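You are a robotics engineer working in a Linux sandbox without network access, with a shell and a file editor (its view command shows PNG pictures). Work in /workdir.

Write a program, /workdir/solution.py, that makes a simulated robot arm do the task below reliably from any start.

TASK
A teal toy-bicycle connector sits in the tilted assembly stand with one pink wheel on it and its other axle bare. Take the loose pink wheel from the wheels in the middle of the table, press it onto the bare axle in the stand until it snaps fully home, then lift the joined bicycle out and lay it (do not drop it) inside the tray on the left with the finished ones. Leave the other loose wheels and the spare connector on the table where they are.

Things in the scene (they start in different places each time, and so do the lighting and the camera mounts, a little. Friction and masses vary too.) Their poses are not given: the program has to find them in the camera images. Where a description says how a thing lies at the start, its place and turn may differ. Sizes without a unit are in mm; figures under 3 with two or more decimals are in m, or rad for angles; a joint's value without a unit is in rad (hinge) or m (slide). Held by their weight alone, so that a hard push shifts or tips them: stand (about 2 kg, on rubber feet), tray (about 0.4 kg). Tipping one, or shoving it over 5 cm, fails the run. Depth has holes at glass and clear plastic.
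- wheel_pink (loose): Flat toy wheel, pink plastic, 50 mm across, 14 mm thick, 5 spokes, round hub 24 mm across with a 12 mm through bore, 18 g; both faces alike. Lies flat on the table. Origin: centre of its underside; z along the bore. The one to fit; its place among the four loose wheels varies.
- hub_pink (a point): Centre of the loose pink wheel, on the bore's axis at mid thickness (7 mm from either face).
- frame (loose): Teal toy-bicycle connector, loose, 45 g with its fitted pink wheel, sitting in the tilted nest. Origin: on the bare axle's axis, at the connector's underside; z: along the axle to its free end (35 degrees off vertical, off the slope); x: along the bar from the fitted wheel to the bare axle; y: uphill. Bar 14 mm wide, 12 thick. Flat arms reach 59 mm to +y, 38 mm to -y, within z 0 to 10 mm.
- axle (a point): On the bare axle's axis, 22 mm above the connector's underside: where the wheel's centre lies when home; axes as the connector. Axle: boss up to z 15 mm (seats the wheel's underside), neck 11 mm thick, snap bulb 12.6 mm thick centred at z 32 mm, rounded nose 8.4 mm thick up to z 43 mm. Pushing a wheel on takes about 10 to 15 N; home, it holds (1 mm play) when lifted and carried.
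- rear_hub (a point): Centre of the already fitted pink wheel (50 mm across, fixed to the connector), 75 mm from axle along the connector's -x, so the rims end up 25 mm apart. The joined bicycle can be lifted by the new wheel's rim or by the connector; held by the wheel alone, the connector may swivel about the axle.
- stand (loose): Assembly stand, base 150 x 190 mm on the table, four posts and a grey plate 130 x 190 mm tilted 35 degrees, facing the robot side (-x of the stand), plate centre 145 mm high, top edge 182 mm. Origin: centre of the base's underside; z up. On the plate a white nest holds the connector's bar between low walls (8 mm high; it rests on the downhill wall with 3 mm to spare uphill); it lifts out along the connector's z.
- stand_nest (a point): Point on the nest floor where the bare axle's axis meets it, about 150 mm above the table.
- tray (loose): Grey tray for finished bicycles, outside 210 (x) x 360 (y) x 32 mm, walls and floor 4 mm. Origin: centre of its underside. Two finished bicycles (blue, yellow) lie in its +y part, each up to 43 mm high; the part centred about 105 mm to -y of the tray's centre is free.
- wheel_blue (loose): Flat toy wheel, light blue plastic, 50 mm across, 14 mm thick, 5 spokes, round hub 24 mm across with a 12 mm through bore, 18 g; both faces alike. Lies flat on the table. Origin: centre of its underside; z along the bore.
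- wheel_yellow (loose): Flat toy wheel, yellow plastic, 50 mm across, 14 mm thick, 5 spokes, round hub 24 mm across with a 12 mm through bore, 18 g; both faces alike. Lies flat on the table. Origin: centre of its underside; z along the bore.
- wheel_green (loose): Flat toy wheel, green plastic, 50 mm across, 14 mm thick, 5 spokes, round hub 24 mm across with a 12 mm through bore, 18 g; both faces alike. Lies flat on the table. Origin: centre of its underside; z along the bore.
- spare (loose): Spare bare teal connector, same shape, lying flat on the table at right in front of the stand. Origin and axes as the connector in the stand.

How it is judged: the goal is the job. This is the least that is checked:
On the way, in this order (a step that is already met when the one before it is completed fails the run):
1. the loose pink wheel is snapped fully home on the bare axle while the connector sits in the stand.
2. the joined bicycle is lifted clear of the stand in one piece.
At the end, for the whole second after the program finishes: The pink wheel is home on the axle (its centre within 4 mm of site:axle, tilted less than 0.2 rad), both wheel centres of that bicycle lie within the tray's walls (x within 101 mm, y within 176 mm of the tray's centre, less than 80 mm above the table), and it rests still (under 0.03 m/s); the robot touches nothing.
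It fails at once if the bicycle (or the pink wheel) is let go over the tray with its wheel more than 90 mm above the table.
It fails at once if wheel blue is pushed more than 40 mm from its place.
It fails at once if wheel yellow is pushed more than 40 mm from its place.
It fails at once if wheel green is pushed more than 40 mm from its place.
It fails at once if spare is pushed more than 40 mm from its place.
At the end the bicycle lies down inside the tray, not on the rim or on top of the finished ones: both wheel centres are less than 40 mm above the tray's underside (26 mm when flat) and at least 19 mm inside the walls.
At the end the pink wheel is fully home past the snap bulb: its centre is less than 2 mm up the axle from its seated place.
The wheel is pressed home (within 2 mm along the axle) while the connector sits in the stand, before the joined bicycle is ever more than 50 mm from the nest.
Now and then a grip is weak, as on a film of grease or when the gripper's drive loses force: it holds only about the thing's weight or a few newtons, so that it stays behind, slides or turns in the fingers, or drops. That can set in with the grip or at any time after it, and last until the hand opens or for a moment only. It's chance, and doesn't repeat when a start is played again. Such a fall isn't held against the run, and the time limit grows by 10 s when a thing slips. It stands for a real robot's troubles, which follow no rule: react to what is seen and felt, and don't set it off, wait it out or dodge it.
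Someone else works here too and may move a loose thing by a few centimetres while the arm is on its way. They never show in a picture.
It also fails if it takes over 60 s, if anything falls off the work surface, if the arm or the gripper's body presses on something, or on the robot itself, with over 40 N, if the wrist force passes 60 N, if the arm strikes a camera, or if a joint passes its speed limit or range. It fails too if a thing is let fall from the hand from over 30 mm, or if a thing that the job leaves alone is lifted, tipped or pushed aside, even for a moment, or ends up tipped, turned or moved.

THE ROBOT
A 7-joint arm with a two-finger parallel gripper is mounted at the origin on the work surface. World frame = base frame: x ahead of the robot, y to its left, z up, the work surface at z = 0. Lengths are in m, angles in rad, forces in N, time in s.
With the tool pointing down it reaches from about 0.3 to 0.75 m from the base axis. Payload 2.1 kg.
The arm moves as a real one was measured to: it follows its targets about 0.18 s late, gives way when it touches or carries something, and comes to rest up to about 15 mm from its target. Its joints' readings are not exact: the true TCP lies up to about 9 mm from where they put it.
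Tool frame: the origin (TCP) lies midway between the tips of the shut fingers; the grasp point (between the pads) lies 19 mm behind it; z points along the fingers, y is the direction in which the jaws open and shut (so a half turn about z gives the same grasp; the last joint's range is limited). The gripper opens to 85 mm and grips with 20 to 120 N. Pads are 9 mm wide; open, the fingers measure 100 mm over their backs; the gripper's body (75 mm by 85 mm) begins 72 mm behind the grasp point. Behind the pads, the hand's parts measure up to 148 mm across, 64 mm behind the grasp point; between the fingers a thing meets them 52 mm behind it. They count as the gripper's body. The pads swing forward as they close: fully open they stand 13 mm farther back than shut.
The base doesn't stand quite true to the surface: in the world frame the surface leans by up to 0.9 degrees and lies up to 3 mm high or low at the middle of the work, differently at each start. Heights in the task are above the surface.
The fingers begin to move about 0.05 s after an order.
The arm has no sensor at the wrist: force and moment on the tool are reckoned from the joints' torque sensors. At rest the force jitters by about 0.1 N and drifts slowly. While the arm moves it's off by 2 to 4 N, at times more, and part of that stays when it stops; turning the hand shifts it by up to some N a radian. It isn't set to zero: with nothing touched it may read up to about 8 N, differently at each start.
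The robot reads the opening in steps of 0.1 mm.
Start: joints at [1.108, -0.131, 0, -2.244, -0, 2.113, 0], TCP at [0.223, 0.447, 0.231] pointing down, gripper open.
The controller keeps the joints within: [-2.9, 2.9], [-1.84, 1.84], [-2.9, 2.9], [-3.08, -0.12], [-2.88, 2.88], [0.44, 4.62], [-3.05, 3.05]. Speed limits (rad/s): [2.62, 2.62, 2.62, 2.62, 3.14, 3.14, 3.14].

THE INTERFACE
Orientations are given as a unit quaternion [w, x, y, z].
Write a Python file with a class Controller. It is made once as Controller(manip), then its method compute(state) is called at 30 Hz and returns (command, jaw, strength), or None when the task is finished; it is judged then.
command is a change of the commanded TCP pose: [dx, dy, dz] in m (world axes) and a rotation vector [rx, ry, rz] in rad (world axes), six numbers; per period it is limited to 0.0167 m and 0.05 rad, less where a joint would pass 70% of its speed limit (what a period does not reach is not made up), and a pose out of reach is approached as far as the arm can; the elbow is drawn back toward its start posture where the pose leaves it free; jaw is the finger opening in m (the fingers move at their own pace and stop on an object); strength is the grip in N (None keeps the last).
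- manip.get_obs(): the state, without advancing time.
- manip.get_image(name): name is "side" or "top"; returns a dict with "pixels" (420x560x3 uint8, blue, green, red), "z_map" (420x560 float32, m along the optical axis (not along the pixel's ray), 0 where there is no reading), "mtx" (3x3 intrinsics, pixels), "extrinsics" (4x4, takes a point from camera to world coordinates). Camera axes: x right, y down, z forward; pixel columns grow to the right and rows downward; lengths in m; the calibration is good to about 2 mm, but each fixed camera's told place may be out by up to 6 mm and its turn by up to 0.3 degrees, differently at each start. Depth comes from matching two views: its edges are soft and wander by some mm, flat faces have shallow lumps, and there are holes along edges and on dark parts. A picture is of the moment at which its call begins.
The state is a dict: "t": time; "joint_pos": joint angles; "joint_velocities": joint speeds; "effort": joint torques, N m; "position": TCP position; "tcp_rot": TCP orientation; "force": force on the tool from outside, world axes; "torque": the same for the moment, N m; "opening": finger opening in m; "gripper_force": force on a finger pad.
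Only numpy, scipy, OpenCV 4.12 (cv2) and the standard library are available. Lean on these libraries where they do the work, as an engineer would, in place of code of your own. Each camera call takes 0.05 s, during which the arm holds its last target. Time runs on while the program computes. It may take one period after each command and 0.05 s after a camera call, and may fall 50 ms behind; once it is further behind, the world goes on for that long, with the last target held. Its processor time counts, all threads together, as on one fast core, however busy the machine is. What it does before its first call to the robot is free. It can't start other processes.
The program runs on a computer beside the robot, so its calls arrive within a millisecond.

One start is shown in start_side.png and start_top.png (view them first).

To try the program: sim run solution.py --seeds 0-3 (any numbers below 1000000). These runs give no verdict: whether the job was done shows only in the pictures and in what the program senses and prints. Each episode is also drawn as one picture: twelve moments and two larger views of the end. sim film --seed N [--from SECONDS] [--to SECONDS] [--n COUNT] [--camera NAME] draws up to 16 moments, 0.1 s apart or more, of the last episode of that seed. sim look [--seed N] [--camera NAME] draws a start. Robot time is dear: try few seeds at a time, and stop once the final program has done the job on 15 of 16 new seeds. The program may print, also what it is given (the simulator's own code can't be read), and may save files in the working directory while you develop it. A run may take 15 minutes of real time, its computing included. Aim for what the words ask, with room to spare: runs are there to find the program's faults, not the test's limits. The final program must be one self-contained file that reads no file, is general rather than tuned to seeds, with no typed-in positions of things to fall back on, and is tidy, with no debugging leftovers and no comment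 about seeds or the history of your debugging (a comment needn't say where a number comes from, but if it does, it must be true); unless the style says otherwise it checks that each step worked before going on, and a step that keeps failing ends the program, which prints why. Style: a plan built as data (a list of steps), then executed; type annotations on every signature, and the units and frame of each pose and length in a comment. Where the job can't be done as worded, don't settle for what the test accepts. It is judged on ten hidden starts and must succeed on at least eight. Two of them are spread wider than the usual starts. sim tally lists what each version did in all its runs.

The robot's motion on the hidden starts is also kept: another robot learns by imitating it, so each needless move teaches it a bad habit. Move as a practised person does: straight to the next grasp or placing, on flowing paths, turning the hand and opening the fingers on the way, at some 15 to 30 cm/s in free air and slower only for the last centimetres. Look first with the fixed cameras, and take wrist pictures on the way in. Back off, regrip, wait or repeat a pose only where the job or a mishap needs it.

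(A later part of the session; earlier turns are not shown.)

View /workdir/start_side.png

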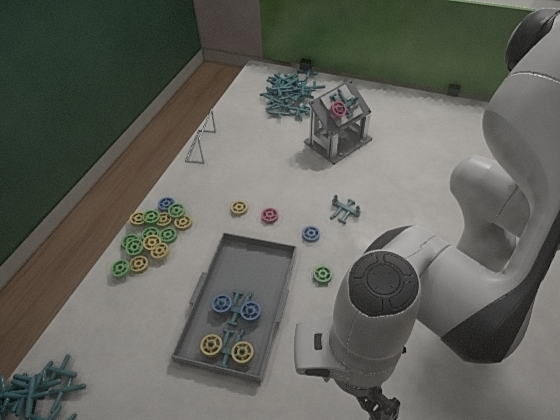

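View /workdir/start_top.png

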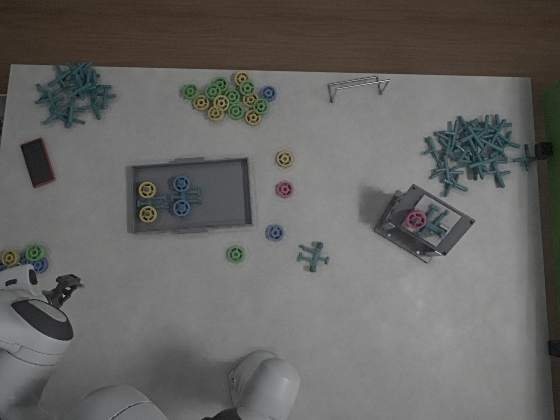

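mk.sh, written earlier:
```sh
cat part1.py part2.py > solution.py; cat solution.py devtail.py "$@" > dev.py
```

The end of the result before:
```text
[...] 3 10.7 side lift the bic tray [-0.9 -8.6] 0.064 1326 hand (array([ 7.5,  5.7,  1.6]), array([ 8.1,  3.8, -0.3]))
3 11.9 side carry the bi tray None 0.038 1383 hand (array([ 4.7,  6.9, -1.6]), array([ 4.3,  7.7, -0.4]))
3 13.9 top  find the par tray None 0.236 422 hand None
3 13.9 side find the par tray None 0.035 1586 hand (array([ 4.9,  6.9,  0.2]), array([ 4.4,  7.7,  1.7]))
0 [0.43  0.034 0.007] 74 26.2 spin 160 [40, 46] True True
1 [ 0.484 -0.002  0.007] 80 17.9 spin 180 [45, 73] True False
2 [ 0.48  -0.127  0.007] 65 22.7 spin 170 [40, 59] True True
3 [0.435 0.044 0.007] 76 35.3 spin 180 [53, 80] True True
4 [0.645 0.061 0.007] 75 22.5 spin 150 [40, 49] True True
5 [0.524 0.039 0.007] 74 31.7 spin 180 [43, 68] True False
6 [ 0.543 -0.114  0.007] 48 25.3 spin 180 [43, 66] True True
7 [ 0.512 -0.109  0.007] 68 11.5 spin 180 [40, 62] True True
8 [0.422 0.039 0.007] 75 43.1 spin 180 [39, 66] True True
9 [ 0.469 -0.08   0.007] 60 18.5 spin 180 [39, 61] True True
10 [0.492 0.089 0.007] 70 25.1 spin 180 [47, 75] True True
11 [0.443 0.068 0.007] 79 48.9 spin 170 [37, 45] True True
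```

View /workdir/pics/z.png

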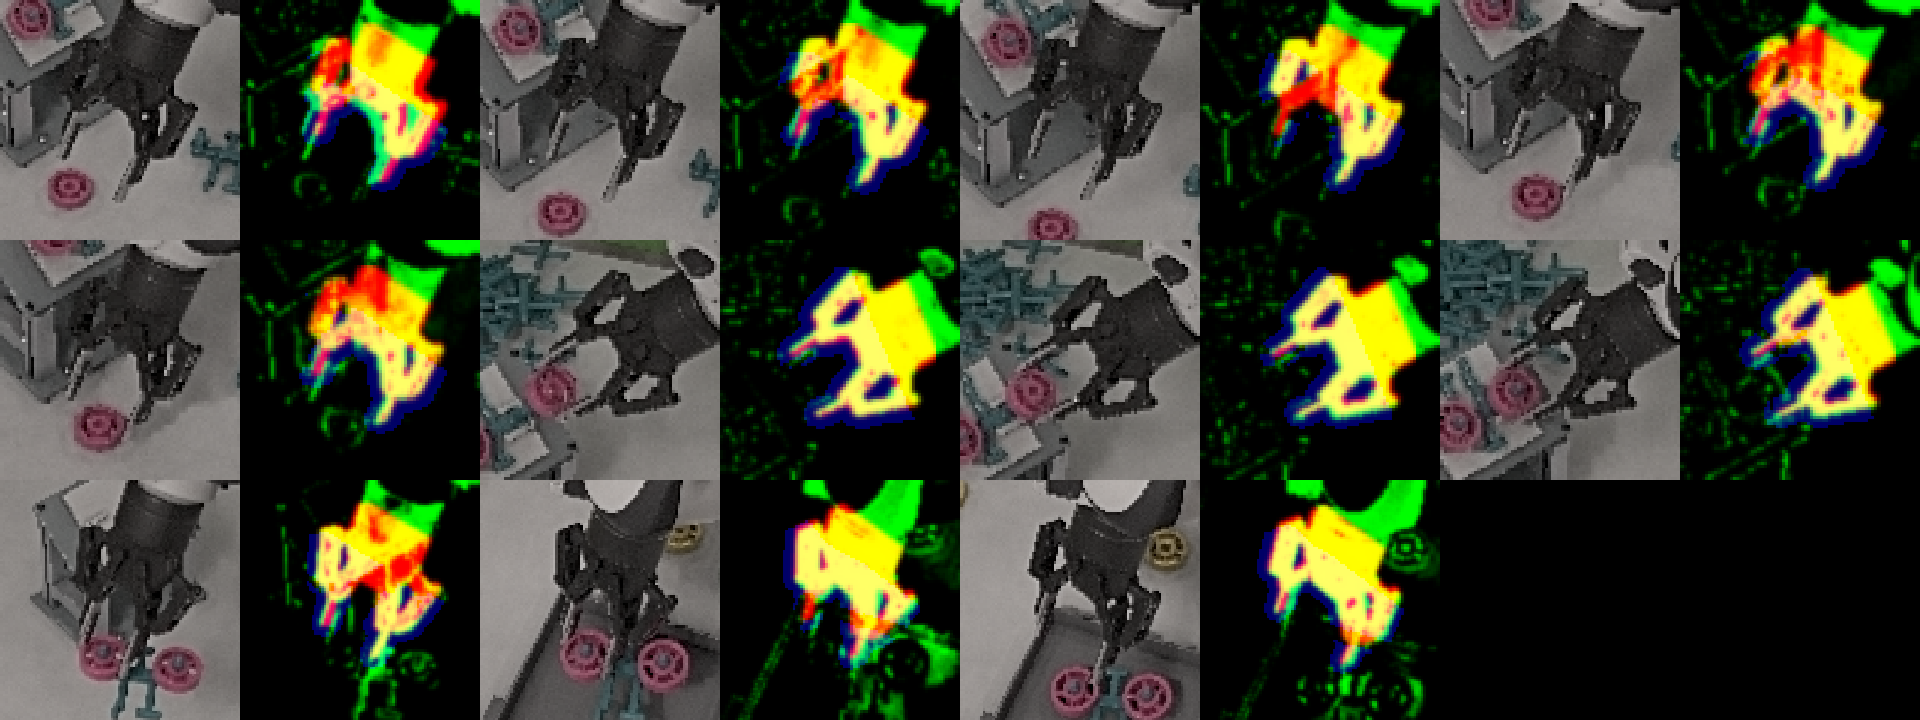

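```bash
cd /workdir && cat mk.sh devtail.py && cat -n part1.py
```

```bash
cd /workdir && sed -n 1,400p part2.py
```

```bash
cd /workdir && sed -n '401,$p' part2.py
```

```text
cat part1.py part2.py > solution.py; cat solution.py devtail.py "$@" > dev.py


# ---- development logging wrapper
import pickle as _pk, os as _os, traceback as _tb
_Base=Controller
class _Spy:
    def __init__(s,m,c): s.m=m;s.c=c;s.n=0
    def get_obs(s): s.st=s.m.get_obs();return s.st
    def get_image(s,n):
        im=s.m.get_image(n);r=s.c.robot;s.n+=1
        _pk.dump(dict(im,name=n,st=s.st,step=s.c.step.name,bias=r.bias.copy(),fix={k:(p.origin,p.axes) for k,p in r.camera_fix.items()}),open(f'{s.c.dir}/s{s.n:03d}.pkl','wb'));return im
class Controller(_Base):
    def __init__(s,m):
        k=len(_os.listdir('/workdir/logs'))
        while 1:
            try: s.dir=f'/workdir/logs/{k}';_os.mkdir(s.dir);break
            except FileExistsError: k+=1
        print('log',k);s.f=open(s.dir+'/log.pkl','wb');super().__init__(_Spy(m,s))
    def inject(s,state,out): return out
    def compute(s,state):
        try: out=super().compute(state)
        except Exception: print(_tb.format_exc());out=None
        r,j=s.robot,s.job
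        P=lambda p:None if p is None else (p.origin.copy(),p.axes.copy())
        if out is not None: out=s.inject(state,out)
        _pk.dump(dict(state,step=s.step.name,goal=P(r.goal),tool=P(r.tool),ideal=P(r.ideal[-1].moved(r.bias)),grip=P(j.grip),bias=r.bias.copy(),trim=r.integral.copy(),F=r.force,conn=P(getattr(j,'connector',None)),wheel=P(getattr(j,'wheel',None)),tray=P(getattr(j,'tray',None)),table=P(r.table),jaw=r.jaw),s.f);s.f.flush()
        return out
     1	"""Fit the loose pink wheel to the connector in the stand and lay the bicycle in the tray.
     2	
     3	Units are m, rad, N and s unless a comment says mm or px.  Frames:
     4	  table      the world frame levelled so that the work surface is z = 0, as the cameras see it;
     5	             every pose and point is in this frame unless its comment names another
     6	  tool       origin at the TCP, z along the fingers, y along the jaws' travel
     7	  wheel      origin at a wheel's centre, z along its bore
     8	  connector  origin under the bare axle, z along it, x from the fitted wheel to it, y uphill
     9	
    10	The wheel is held with the hand leaning to one side, so that the fixed cameras see it next to
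    11	the axle.  Parts are located by fitting drawn silhouettes to the colour pictures.
    12	"""
    13	from __future__ import annotations
    14	
    15	from collections import Counter, deque
    16	from collections.abc import Callable, Iterator, Sequence
    17	from dataclasses import dataclass, replace
    18	from functools import cached_property
    19	from itertools import product
    20	from typing import Any
    21	
    22	import cv2
    23	import numpy as np
    24	from scipy.interpolate import BPoly
    25	from scipy.optimize import least_squares
    26	from scipy.spatial import KDTree
    27	from scipy.spatial.transform import Rotation
    28	
    29	cv2.setNumThreads(1)
    30	
    31	Array = np.ndarray
    32	Solid = list[Array]  # convex pieces, each given by its corners, (n, 3) in m
    33	Motion = Iterator[None]  # yields once per control period
    34	
    35	MM = 1e-3
    36	X, Y, Z = np.eye(3)
    37	
    38	WHEEL_RADIUS = 25 * MM
    39	WHEEL_THICKNESS = 14 * MM
    40	WHEELBASE = 75 * MM
    41	SEAT = 22 * MM  # connector z of the centre of a wheel that is home
    42	ON_BULB = 41 * MM  # connector z of a wheel's centre when its bore meets the snap bulb
    43	ON_NOSE = 50 * MM  # connector z of a wheel's centre when its underside reaches the axle's tip
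    44	NEST_HEIGHT = 150 * MM  # table z of the connector's origin
    45	SLOPE = np.radians(35)  # of the stand's plate
    46	TRAY_HALF = np.array([103, 178]) * MM  # tray x, y from its centre to the middle of its walls
    47	TRAY_HEIGHT = 32 * MM
    48	TRAY_FLOOR = 4 * MM
    49	REACH = 0.78  # m from the base axis
    50	
    51	
    52	DBG=[]
    53	class Mishap(Exception):
    54	    """A step did not work; the message says what was seen or felt."""
    55	
    56	
    57	# ---------------------------------------------------------------- geometry
    58	
    59	@dataclass(frozen=True)
    60	class Pose:
    61	    """A frame's origin (m) and axes (columns of a rotation matrix) in its parent frame."""
    62	
    63	    origin: Array
    64	    axes: Array
    65	
    66	    def __call__(self, points: Array) -> Array:
    67	        """Take points (m) from this frame to the parent frame."""
    68	        return points @ self.axes.T + self.origin
    69	
    70	    def __matmul__(self, other: Pose) -> Pose:
    71	        return Pose(self(other.origin), self.axes @ other.axes)
    72	
    73	    def inverse(self) -> Pose:
    74	        return Pose(-self.origin @ self.axes, self.axes.T)
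    75	
    76	    def moved(self, shift: Array) -> Pose:
    77	        """The same pose shifted by a vector (m, parent frame)."""
    78	        return Pose(self.origin + shift, self.axes)
    79	
    80	    def place(self, solid: Solid) -> Solid:
    81	        return [self(piece) for piece in solid]
    82	
    83	
    84	def turn(rotvec: Array) -> Array:
    85	    """Rotation matrix of a rotation vector (rad)."""
    86	    return cv2.Rodrigues(np.asarray(rotvec, float))[0]
    87	
    88	
    89	def turn_between(start: Array, end: Array) -> Array:
    90	    """Rotation vector (rad, parent frame) that takes one set of axes to another."""
    91	    return Rotation.from_matrix(end @ start.T).as_rotvec()
    92	
    93	
    94	def difference(start: Pose, end: Pose) -> Array:
    95	    """Shift (m) and rotation vector (rad) from one pose to another, in their parent frame."""
    96	    return np.r_[end.origin - start.origin, turn_between(start.axes, end.axes)]
    97	
    98	
    99	def nudged(pose: Pose, change: Array) -> Pose:
   100	    """A pose after a shift (m) and a turn (rad) in its parent frame."""
   101	    return Pose(pose.origin + change[:3], turn(change[3:]) @ pose.axes)
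   102	
   103	
   104	def tip_towards(normal: Array) -> Array:
   105	    """The least rotation that takes z to a unit vector."""
   106	    return Rotation.align_vectors([normal], [Z])[0].as_matrix()
   107	
   108	
   109	def length(vector: Array) -> float:
   110	    return float(np.linalg.norm(vector))
   111	
   112	
   113	def heading(vector: Array) -> float:
   114	    """Angle (rad) of a vector about z, from x."""
   115	    return float(np.arctan2(vector[1], vector[0]))
   116	
   117	
   118	def wrap(angle: float, period: float = 2 * np.pi) -> float:
   119	    return (angle + period / 2) % period - period / 2
   120	
   121	
   122	def capped(vector: Array, most: float) -> Array:
   123	    return vector * min(1.0, most / max(length(vector), 1e-12))
   124	
   125	
   126	def box(x: Sequence[float], y: Sequence[float], z: Sequence[float]) -> Array:
   127	    """Corners (m) of a box given by its ranges in mm."""
   128	    return np.array(list(product(x, y, z))) * MM
   129	
   130	
   131	def ring(radius: float, count: int) -> Array:
   132	    angles = np.arange(count) * 2 * np.pi / count
   133	    return radius * np.c_[np.cos(angles), np.sin(angles)]
   134	
   135	
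   136	def cylinder(x: float, radius: float, z: Sequence[float], count: int = 12) -> Array:
   137	    """Corners (m) of an upright cylinder on the x axis, given in mm."""
   138	    return np.array([(x + u, v, w) for u, v in ring(radius, count) for w in z]) * MM
   139	
   140	
   141	WHEEL = [cylinder(0, 25, (-7, 7), 32)]  # wheel frame
   142	WHEEL_FACE = [cylinder(0, 23.7, (7,), 32)]  # wheel frame
   143	WHEEL_BORE = [cylinder(0, 6, (7, 14))]  # wheel frame: shows the bore or the axle's nose
   144	FITTED_WHEEL = Pose(np.array([-WHEELBASE, 0, SEAT]), np.eye(3))  # connector frame
   145	CONNECTOR = [  # connector frame, mm; sizes fitted to pictures of it
   146	    box((-75, 0), (-6, 6), (0, 12)),
   147	    box((-55.6, -48), (0, 48), (3.4, 7)), box((-63, -40.7), (44.6, 52.2), (3.4, 7)),
   148	    box((-28.7, -19.3), (0, 46), (3.4, 7)), box((-23.2, -17.2), (43, 59), (3.4, 7)),
   149	    box((-41.1, -33.5), (-33, 0), (3.4, 7)), box((-47, -27.6), (-37, -29.3), (3.4, 7)),
   150	    cylinder(0, 7.3, (0, 15)), cylinder(0, 5.8, (15, 35)), cylinder(0, 4.2, (35, 38)),
   151	    cylinder(-75, 7.3, (0, 15))]
   152	FITTED_NOSE = [cylinder(-75, 6, (29, 37))]  # connector frame: what shows above the fitted wheel
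   153	PALM = box((14,), (-16, 16), (-128, -108))  # tool frame: a flat face of the gripper's body
   154	
   155	
   156	def link_reach(opening: float) -> float:
   157	    """Tool z (m) that the fingers' swinging links span at a jaw opening (m)."""
   158	    return float(np.sqrt((57.5 * MM) ** 2 - (opening / 2 - 5.7 * MM) ** 2))
   159	
   160	
   161	def pad_setback(opening: float) -> float:
   162	    """How far (m) the fingertips stand behind the TCP at a jaw opening (m)."""
   163	    return link_reach(0.0) - link_reach(opening)
   164	
   165	
   166	def hand_links(opening: float) -> Solid:
   167	    """The black parts of the gripper (tool frame); sizes in mm, fitted to pictures of it."""
   168	    span = np.array([opening / 2 / MM - 5.7, link_reach(opening) / MM])
   169	    root, drive = np.array([13.2, -118.5]), np.array([30.6, -124.5])
   170	    knuckle = root + span
   171	    heel = knuckle + (16.7, -7.7)
   172	    swing = heading(span) - np.arctan2(44, 37)
   173	    crank = drive + turn(swing * Z)[:2, :2] @ (30.5, -4.2)
   174	    bars = [(root, knuckle, 6.4, 11.6), (knuckle, heel, 6.9, 5.0), (heel, crank, 5.7, 12.0),
   175	            (knuckle + (4.1, 0), knuckle + (1, 35.7), 2.3, 5.0), (drive, crank + (-2, 4.9), 7.5, 4.8)]
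   176	    outlines = [(np.vstack([a + ring(r, 8), b + ring(r, 8)]), half) for a, b, r, half in bars]
   177	    outlines.append((np.array([(0, -91.6), (23.6, -91.6), (38, -126), (38, -158), (0, -158)]), 9.8))
   178	    return [np.array([(x, side * y, z) for y, z in outline for x in (-half, half)]) * MM
   179	            for outline, half in outlines for side in (-1, 1)]
   180	
   181	
   182	def hand_pads(opening: float) -> Solid:
   183	    """The two finger pads (tool frame)."""
   184	    inner, tip = opening / 2 / MM, -pad_setback(opening) / MM
   185	    return [box((-4.5, 4.5), (side * inner, side * (inner + 7.5)), (tip - 50, tip)) for side in (-1, 1)]
   186	
   187	
   188	# ---------------------------------------------------------------- pictures
   189	
   190	@dataclass(frozen=True)
   191	class View:
   192	    """One picture, with the camera's pose and what the robot read at that moment."""
   193	
   194	    pixels: Array
   195	    depth: Array  # m along the optical axis, 0 in holes
   196	    intrinsics: Array  # px
   197	    camera: Pose
   198	    tool: Pose  # as the joints give it
   199	    opening: float  # m
   200	
   201	    def project(self, points: Array) -> Array:
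   202	        """Column and row (px) of points (m)."""
   203	        local = (points - self.camera.origin) @ self.camera.axes
   204	        return local[..., :2] / local[..., 2:] * self.intrinsics[0, 0] + self.intrinsics[:2, 2]
   205	
   206	    def ray(self, pixel: Array) -> Array:
   207	        """Direction through a pixel, scaled to 1 m along the optical axis."""
   208	        flat = (pixel - self.intrinsics[:2, 2]) / self.intrinsics[0, 0]
   209	        return flat @ self.camera.axes[:, :2].T + self.camera.axes[:, 2]
   210	
   211	    def on_plane(self, pixel: Array, point: Array, normal: Array) -> Array:
   212	        """Where (m) a pixel's ray meets the plane through a point."""
   213	        ray = self.ray(pixel)
   214	        return self.camera.origin + ray * ((point - self.camera.origin) @ normal / (ray @ normal))[..., None]
   215	
   216	    def points(self, mask: Array) -> Array:
   217	        """The points (m) that depth gives for the pixels of a mask."""
   218	        rows, columns = np.nonzero(mask & (self.depth > 0))
   219	        return self.camera.origin + self.ray(np.c_[columns, rows]) * self.depth[rows, columns, None]
   220	
   221	    def cloud(self, stride: int) -> Array:
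   222	        """The points (m) of every stride-th row and column."""
   223	        mask = np.zeros(self.depth.shape, bool)
   224	        mask[::stride, ::stride] = True
   225	        return self.points(mask)
   226	
   227	    @cached_property
   228	    def white(self) -> Array:
   229	        """Blue, green and red of the work surface, which fills most of the picture's middle."""
   230	        return np.percentile(self.pixels[100:320:6, 140:420:6].reshape(-1, 3), 65, axis=0)
   231	
   232	    @cached_property
   233	    def balanced(self) -> Array:
   234	        """The picture as a share of the work surface's colour."""
   235	        return cv2.transform(self.pixels.astype(np.float32), np.diag(1 / self.white))
   236	
   237	    @cached_property
   238	    def pink(self) -> Array:
   239	        """About 0.3 on pink, negative on teal and green, about 0 on grey, yellow and blue."""
   240	        return cv2.transform(self.balanced, np.array([[0.35, -1.35, 1.0]]))
   241	
   242	    @cached_property
   243	    def blobs(self) -> list[Blob]:
   244	        return pink_blobs(self)
   245	
   246	
   247	@dataclass(frozen=True)
   248	class Patch:
   249	    """A square window of a view, in which solids are drawn to be compared with the picture."""
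   250	
   251	    view: View
   252	    corner: Array  # column and row, px
   253	    size: int  # px
   254	
   255	    @staticmethod
   256	    def around(view: View, centre: Array, radius: float) -> Patch:
   257	        """The window that holds a ball with this centre and radius (m)."""
   258	        half = int(radius * view.intrinsics[0, 0] / length(centre - view.camera.origin)) + 1
   259	        corner = np.clip(view.project(centre).astype(int) - half, 0, np.array(view.depth.shape[::-1]) - 2 * half)
   260	        return Patch(view, corner, 2 * half)
   261	
   262	    def crop(self, image: Array) -> Array:
   263	        column, row = self.corner
   264	        return image[row:row + self.size, column:column + self.size]
   265	
   266	    def draw(self, layers: Sequence[Solid]) -> list[Array]:
   267	        """The share of each pixel that each layer covers; later layers hide earlier ones."""
   268	        fine = 5
   269	        canvas = np.zeros((self.size * fine,) * 2, np.uint8)
   270	        for label, solid in enumerate(layers, 1):
   271	            for piece in solid:
   272	                corners = ((self.view.project(piece) - self.corner + 0.5) * fine - 0.5) * 16
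   273	                cv2.fillConvexPoly(canvas, cv2.convexHull(corners.astype(np.int32)), label, cv2.LINE_8, 4)
   274	        return [cv2.resize(cv2.inRange(canvas, label, label), (self.size,) * 2, interpolation=cv2.INTER_AREA)
   275	                / np.float32(255) for label in range(1, len(layers) + 1)]
   276	
   277	    def near(self, solid: Solid, margin: int) -> Array:
   278	        """Mask of the pixels within a margin (px) of a solid."""
< truncated lines 307-322 >
...return basis @ tints - seen
   295	
   296	
   297	COLOUR_BLUR = 1.85  # px; the cameras blur colour more than brightness
   298	PINK = 0.12  # the pink channel above which a pixel is on a pink wheel
   299	
   300	
   301	def best_fit(misfit: Callable[[Array], Array], steps: Sequence[float]) -> Array:
   302	    """The change of parameters that best explains the pictures; each step moves things by about 1 mm."""
   303	    def slopes(x: Array) -> Array:
   304	        return np.column_stack([(misfit((x + e) * steps) - misfit((x - e) * steps)) / 2 for e in np.eye(len(x))])
   305	
   306	    start = np.zeros(len(steps))
   307	    return least_squares(lambda x: misfit(x * steps), start, slopes, loss="soft_l1", f_scale=0.03,
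   308	                         x_scale=4.0, ftol=3e-3, max_nfev=6).x * steps
   309	
   310	
   311	def table_plane(view: View) -> Array:
   312	    """Slopes along x and y and height (m) of the work surface, in the frame of the view's camera pose."""
   313	    points = view.cloud(4)
   314	    points = points[(np.abs(points[:, 2]) < 0.03) & (np.abs(np.hypot(*points[:, :2].T) - 0.45) < 0.27)]
   315	    basis = np.c_[points[:, :2], np.ones(len(points))]
   316	    close = np.ones(len(points), bool)
   317	    for tolerance in np.array([10, 5, 4, 4]) * MM:
   318	        plane = np.linalg.lstsq(basis[close], points[close, 2], rcond=None)[0]
   319	        close = np.abs(basis @ plane - points[:, 2]) < tolerance
   320	    return plane
   321	
   322	
   323	def plane_frame(plane: Array) -> Pose:
   324	    """A frame that lies in a plane given by its slopes and height (m)."""
   325	    normal = np.array([-plane[0], -plane[1], 1.0])
   326	    return Pose(plane[2] * Z, tip_towards(normal / length(normal)))
   327	
   328	
   329	@dataclass(frozen=True)
   330	class Blob:
   331	    """A pink wheel, or a part of one, in a picture."""
   332	
   333	    pixel: Array  # column and row of its middle, px
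   334	    centre: Array  # m, from depth, so only good to some mm
   335	    share: float  # its area over that of a wheel seen face on
   336	
   337	
   338	def pink_blobs(view: View) -> list[Blob]:
   339	    """The pink wheels in a picture, the fullest first."""
   340	    mask = (view.pink > PINK) & (view.balanced[..., 0] > 0.95 * view.balanced[..., 1])
   341	    nearest = cv2.erode(np.where(view.depth > 0, view.depth, np.float32(9)), np.ones((7, 7)))
   342	    view = replace(view, depth=np.where(view.depth > 0, view.depth, nearest))  # holes filled
   343	    rows, columns = np.nonzero(mask)
   344	    points, pixels = view.points(mask), np.c_[columns, rows]
   345	    crowding = cv2.blur(mask.astype(np.float32), (15, 15))[mask]
   346	    left = (points[:, 2] > -0.02) & (np.hypot(*points[:, :2].T) < REACH)
   347	    blobs = []
   348	    while left.any() and crowding[left].max() > 0.25:
   349	        peak = np.argmax(crowding * left)
   350	        radius = WHEEL_RADIUS * view.intrinsics[0, 0] / view.depth[rows[peak], columns[peak]]
   351	        middle = pixels[peak]
   352	        for _ in range(3):
   353	            own = left & (np.linalg.norm(pixels - middle, axis=1) < radius + 3)
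   354	            middle = pixels[own].mean(axis=0)
   355	        depth = np.median(view.depth[rows[own], columns[own]])
   356	        blobs.append(Blob(middle, view.camera.origin + view.ray(middle) * depth, own.sum() / (np.pi * radius ** 2)))
   357	        left &= ~own
   358	    return blobs
   359	
   360	
   361	def nearest_blob(view: View, point: Array, within: float) -> Blob | None:
   362	    """The mostly unhidden pink wheel that is nearest a point, if there is one within a distance (m)."""
   363	    blobs = [blob for blob in view.blobs if blob.share > 0.6 and length(blob.centre - point) < within]
   364	    return min(blobs, key=lambda blob: length(blob.centre - point), default=None)
   365	
   366	
   367	def nearest_fitted_wheel(view: View, last_seen: Array | None = None) -> Blob | None:
   368	    """The unhidden pink wheel at the height of the one fitted in the stand, near its last place (m) if known."""
   369	    height = nest_pose(0, 0, 0)(FITTED_WHEEL.origin)[2]
   370	    blobs = [blob for blob in view.blobs if blob.share > 0.8 and abs(blob.centre[2] - height) < 12 * MM]
   371	    if last_seen is not None:
   372	        blobs = [blob for blob in blobs if length(blob.centre - last_seen) < 0.06]
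   373	    return blobs[0] if blobs else None
   374	
   375	
   376	BlobGroup = list[tuple[View, Blob]]  # one wheel in each picture that shows it
   377	
   378	
   379	def group_blobs(views: Sequence[View]) -> list[BlobGroup]:
   380	    groups: list[BlobGroup] = []
   381	    for view in views:
   382	        for blob in view.blobs:
   383	            if blob.share > 0.6:
   384	                same = [group for group in groups if length(group[0][1].centre - blob.centre) < 0.025]
   385	                if same:
   386	                    same[0].append((view, blob))
   387	                else:
   388	                    groups.append([(view, blob)])
   389	    return sorted(groups, key=len, reverse=True)
   390	
   391	
   392	@dataclass(frozen=True)
   393	class Sighting:
   394	    """A wheel's expected pose in one picture, with what stands before and behind it."""
   395	
   396	    view: View
   397	    wheel: Pose
   398	    hidden_by: Solid
   399	    backdrop: View | None = None  # the same camera's picture before the wheel came
   400	
   401	
   402	def fit_wheel(sightings: Sequence[Sighting], spread: Sequence[float]) -> Pose:
   403	    """The wheel's pose in the frame of its expected pose.
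   404	
   405	    spread says how far off it may be: along that frame's x, y and z (m), then about its x and y (rad).
   406	    """
   407	    free = np.nonzero(np.multiply(spread, (1, 1, len(sightings) > 1, 1, 1)))[0]  # one camera can't tell the range
   408	    patches = [Patch.around(seen.view, seen.wheel.origin, 50 * MM) for seen in sightings]
   409	    veils = [patch.draw([seen.hidden_by])[0] for patch, seen in zip(patches, sightings)]
   410	    masks = [patch.near(seen.wheel.place(WHEEL), 5) & (veil < 0.5) for patch, seen, veil in zip(patches, sightings, veils)]
   411	
   412	    def offset(change: Array) -> Pose:
   413	        full = np.zeros(6)
   414	        full[free] = change
   415	        return Pose(full[:3], turn(full[3:]))
   416	
   417	    def misfit(change: Array) -> Array:
   418	        wheels = [seen.wheel @ offset(change) for seen in sightings]
   419	        return np.concatenate(
   420	            [patch.colour_misfit([wheel.place(part) for part in (WHEEL, WHEEL_FACE, WHEEL_BORE)], mask, veil, seen.backdrop)
   421	             for patch, mask, veil, seen, wheel in zip(patches, masks, veils, sightings, wheels)]
   422	            + [0.02 * change / np.take(spread, free)])
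   423	
   424	    return offset(best_fit(misfit, np.array([MM, MM, MM, 0.08, 0.08])[free]))
   425	
   426	
   427	def nest_pose(x: float, y: float, yaw: float) -> Pose:
   428	    """The connector in the stand, from its origin (m) and the heading (rad) of its x axis."""
   429	    return Pose(np.array([x, y, NEST_HEIGHT]), turn(yaw * Z) @ turn(SLOPE * X))
   430	
   431	
   432	def mean_nest_pose(poses: Sequence[Pose]) -> Pose:
   433	    origin = np.mean([pose.origin for pose in poses], axis=0)
   434	    return nest_pose(origin[0], origin[1], heading(sum(pose.axes[:, 0] for pose in poses)))
   435	
   436	
   437	def connector_layers(connector: Pose) -> list[Solid]:
   438	    wheel = connector @ FITTED_WHEEL
   439	    return [connector.place(CONNECTOR), wheel.place(WHEEL), wheel.place(WHEEL_FACE), connector.place(FITTED_NOSE)]
   440	
   441	
   442	def guess_connector(view: View, fitted: Blob) -> Pose:
   443	    """A rough pose of the connector in the stand, from where its teal lies beside the fitted wheel."""
   444	    teal_middle = np.array([-31, 12, 8]) * MM  # connector frame
   445	    level = nest_pose(0, 0, 0)
   446	    teal = view.points(view.pink < -0.035)
   447	    teal = teal[(np.linalg.norm(teal - fitted.centre, axis=1) < 0.11) & (teal[:, 2] > 0.11)]
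   448	    if len(teal) < 30:
   449	        raise Mishap("no connector is to be seen in the stand")
   450	    hub = view.on_plane(fitted.pixel, level(FITTED_WHEEL.origin), Z)
   451	    middle = view.on_plane(view.project(teal).mean(axis=0), level(teal_middle), Z)
   452	    yaw = heading(middle - hub) - heading(level.axes @ (teal_middle - FITTED_WHEEL.origin))
   453	    return nest_pose(*(hub - nest_pose(0, 0, yaw)(FITTED_WHEEL.origin))[:2], yaw)
   454	
   455	
   456	def fit_connector(view: View, guess: Pose, hidden_by: Solid) -> Pose:
   457	    """The pose of the connector in the stand that best matches one picture."""
   458	    patch = Patch.around(view, guess(np.array([-42, 8, 15]) * MM), 80 * MM)
   459	    place = np.r_[guess.origin[:2], heading(guess.axes[:, 0])]
   460	    for _ in range(2):
   461	        mask = patch.near(sum(connector_layers(nest_pose(*place)), []), 3) & ~patch.near(hidden_by, 3)
   462	        place = place + best_fit(lambda change: patch.colour_misfit(connector_layers(nest_pose(*(place + change))), mask),
   463	                                 (MM, MM, 0.02))
   464	    return nest_pose(*place)
   465	
   466	
   467	def find_tray(view: View) -> Pose | None:
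   468	    """The tray's pose, by sliding its rim's outline over what stands that high; None if its free end is hidden."""
   469	    grid = np.zeros(view.depth.shape, bool)
   470	    grid[::2, ::2] = view.depth[::2, ::2] > 0
   471	    points, tall = view.points(grid), np.zeros(grid.shape, np.float32)
   472	    tall[grid] = points[:, 2] > TRAY_HEIGHT + 14 * MM
   473	    beside_tall = cv2.boxFilter(tall, -1, (17, 17), normalize=False)[grid] > 3.5  # depth smears around tall things
   474	    rim = points[(points[:, 2] > 12 * MM) & (points[:, 2] < TRAY_HEIGHT + 8 * MM) & ~beside_tall]
   475	
   476	    cell, half = 8 * MM, 30
   477	    xs, ys = np.arange(0, 0.9, cell), np.arange(-0.9, 0.9, cell)
   478	    seen = (np.histogram2d(rim[:, 0], rim[:, 1], (xs, ys))[0] > 0).astype(np.float32)
   479	    matches = []
   480	    for yaw in np.radians(np.arange(-40, 41, 4)):
   481	        stamp = np.zeros((2 * half + 1,) * 2, np.float32)
   482	        for grow, weight, width in ((20 * MM, -0.3, 2), (-20 * MM, -0.3, 2), (0.0, 1.0, 1)):
   483	            corners = (TRAY_HALF + grow) * [(1, 1), (1, -1), (-1, -1), (-1, 1)] @ turn(yaw * Z)[:2, :2].T
   484	            cv2.polylines(stamp, [np.int32(np.round(corners[:, ::-1] / cell + half))], True, weight, width)
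   485	        _, score, _, (column, row) = cv2.minMaxLoc(cv2.matchTemplate(seen, stamp, cv2.TM_CCORR))
   486	        matches.append((score, xs[row + half] + cell / 2, ys[column + half] + cell / 2, yaw))
   487	    _, x, y, yaw = max(matches)
   488	    tray = refine_tray(rim, Pose(np.array([x, y, 0.0]), turn(yaw * Z)))
   489	
   490	    corners = TRAY_HALF * [(-1, 0), (-1, -1), (1, -1), (1, 0)]
   491	    found = KDTree(tray.inverse()(rim)[:, :2])
   492	    walls = [np.mean(found.query(np.linspace(a, b, 12))[0] < 10 * MM) for a, b in zip(corners, corners[1:])]
   493	    return tray if walls[1] > 0.7 and np.mean(walls) > 0.6 else None
   494	
   495	
   496	def refine_tray(raised: Array, guess: Pose) -> Pose:
   497	    """The tray's pose that puts its walls on the nearby raised points (m)."""
   498	    def moved(change: Array) -> Pose:
   499	        return guess @ Pose(np.r_[change[:2], 0], turn(change[2] * Z))
   500	
   501	    def off_wall(change: Array, points: Array) -> Array:
   502	        return (np.abs(moved(change).inverse()(points)[:, :2]) - TRAY_HALF).max(axis=1)
   503	
   504	    rim = raised[np.abs(off_wall(np.zeros(3), raised)) < 15 * MM]
   505	    return moved(least_squares(off_wall, np.zeros(3), args=(rim,), loss="cauchy", f_scale=4 * MM, max_nfev=12).x)
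   506	
   507	
   508	def hand_shift(view: View, tool: Pose, backdrop: View) -> Array | None:
   509	    """How far (m) across the line of sight the gripper is seen from a pose; None if it doesn't show."""
   510	    search = 8  # px
   511	    middle = tool(-70 * MM * Z)
   512	    patch = Patch.around(view, middle, 0.115)
   513	    behind = np.minimum(cv2.blur(patch.crop(backdrop.balanced).max(axis=2), (3, 3)), 0.9)
   514	    dark = cv2.GaussianBlur(np.clip((0.8 - patch.crop(view.balanced).max(axis=2) / behind) / 0.42, 0, 1), (0, 0), 0.7)
   515	    links = tool.place(hand_links(view.opening))
   516	    fingers = [tool(box((-25, 25), (-80, 80), (-100, -25)))]
   517	    wrist = [tool(cylinder(0, 50, (-300, -160)))]
   518	    mask = patch.near(links, 4) & patch.near(fingers, 1) & ~patch.near(wrist, 1) & (behind > 0.5)
   519	    inner = np.s_[search:-search, search:-search]
   520	    drawn, mask = cv2.GaussianBlur(patch.draw([links])[0], (0, 0), 0.8)[inner], mask[inner].astype(np.float32)
   521	    misfit = cv2.matchTemplate(dark, drawn, cv2.TM_SQDIFF, mask=mask) / max(mask.sum(), 1)
   522	    least, _, spot, _ = cv2.minMaxLoc(cv2.resize(misfit, None, fx=9, fy=9, interpolation=cv2.INTER_LANCZOS4))
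   523	    pixels = (np.array(spot) + 0.5) / 9 - 0.5 - search
   524	    if DBG: DBG.append((least,mask.sum(),patch.crop(view.pixels),dark,np.pad(drawn,search),np.pad(mask,search)))
   525	    if least > 0.09 or np.abs(pixels).max() > search - 1:
   526	        return None
   527	    return view.on_plane(view.project(middle) + pixels, middle, middle - view.camera.origin) - middle
   528	
   529	
   530	def hand_range(view: View, tool: Pose) -> Array | None:
   531	    """How far (m) along the line of sight depth puts the gripper's palm from a pose; None if it doesn't show."""
   532	    sight = tool(PALM.mean(axis=0)) - view.camera.origin
   533	    facing = -sight @ tool.axes[:, 0] / length(sight)
   534	    mask = cv2.fillConvexPoly(np.zeros(view.depth.shape, np.uint8),
   535	                              cv2.convexHull(np.int32(view.project(tool(PALM)) + 0.5)), 1)
   536	    points = tool.inverse()(view.points(mask > 0))
   537	    if facing < 0.5 or len(points) < 25:
   538	        return None
   539	    distance = (PALM[0, 0] - np.median(points[:, 0])) / facing
   540	    return sight / length(sight) * distance if abs(distance) < 20 * MM else None
   541	
   542	
   543	def obstacle_points(view: View) -> Array:
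   544	    """Points (m) on the things that stand on the table; low things are told by their colour."""
   545	    coloured = np.ptp(view.balanced[::2, ::2], axis=2) > 0.1
   546	    rows, columns = np.nonzero(coloured)
   547	    low = view.on_plane(2.0 * np.c_[columns, rows], WHEEL_THICKNESS * Z, Z)
   548	    flat = np.abs(view.depth[2 * rows, 2 * columns] - (low - view.camera.origin) @ view.camera.axes[:, 2]) < 0.025
   549	    points = view.cloud(2)
   550	    return np.vstack([low[flat], points[(points[:, 2] > 12 * MM) & (points[:, 2] < 0.21)]])
```

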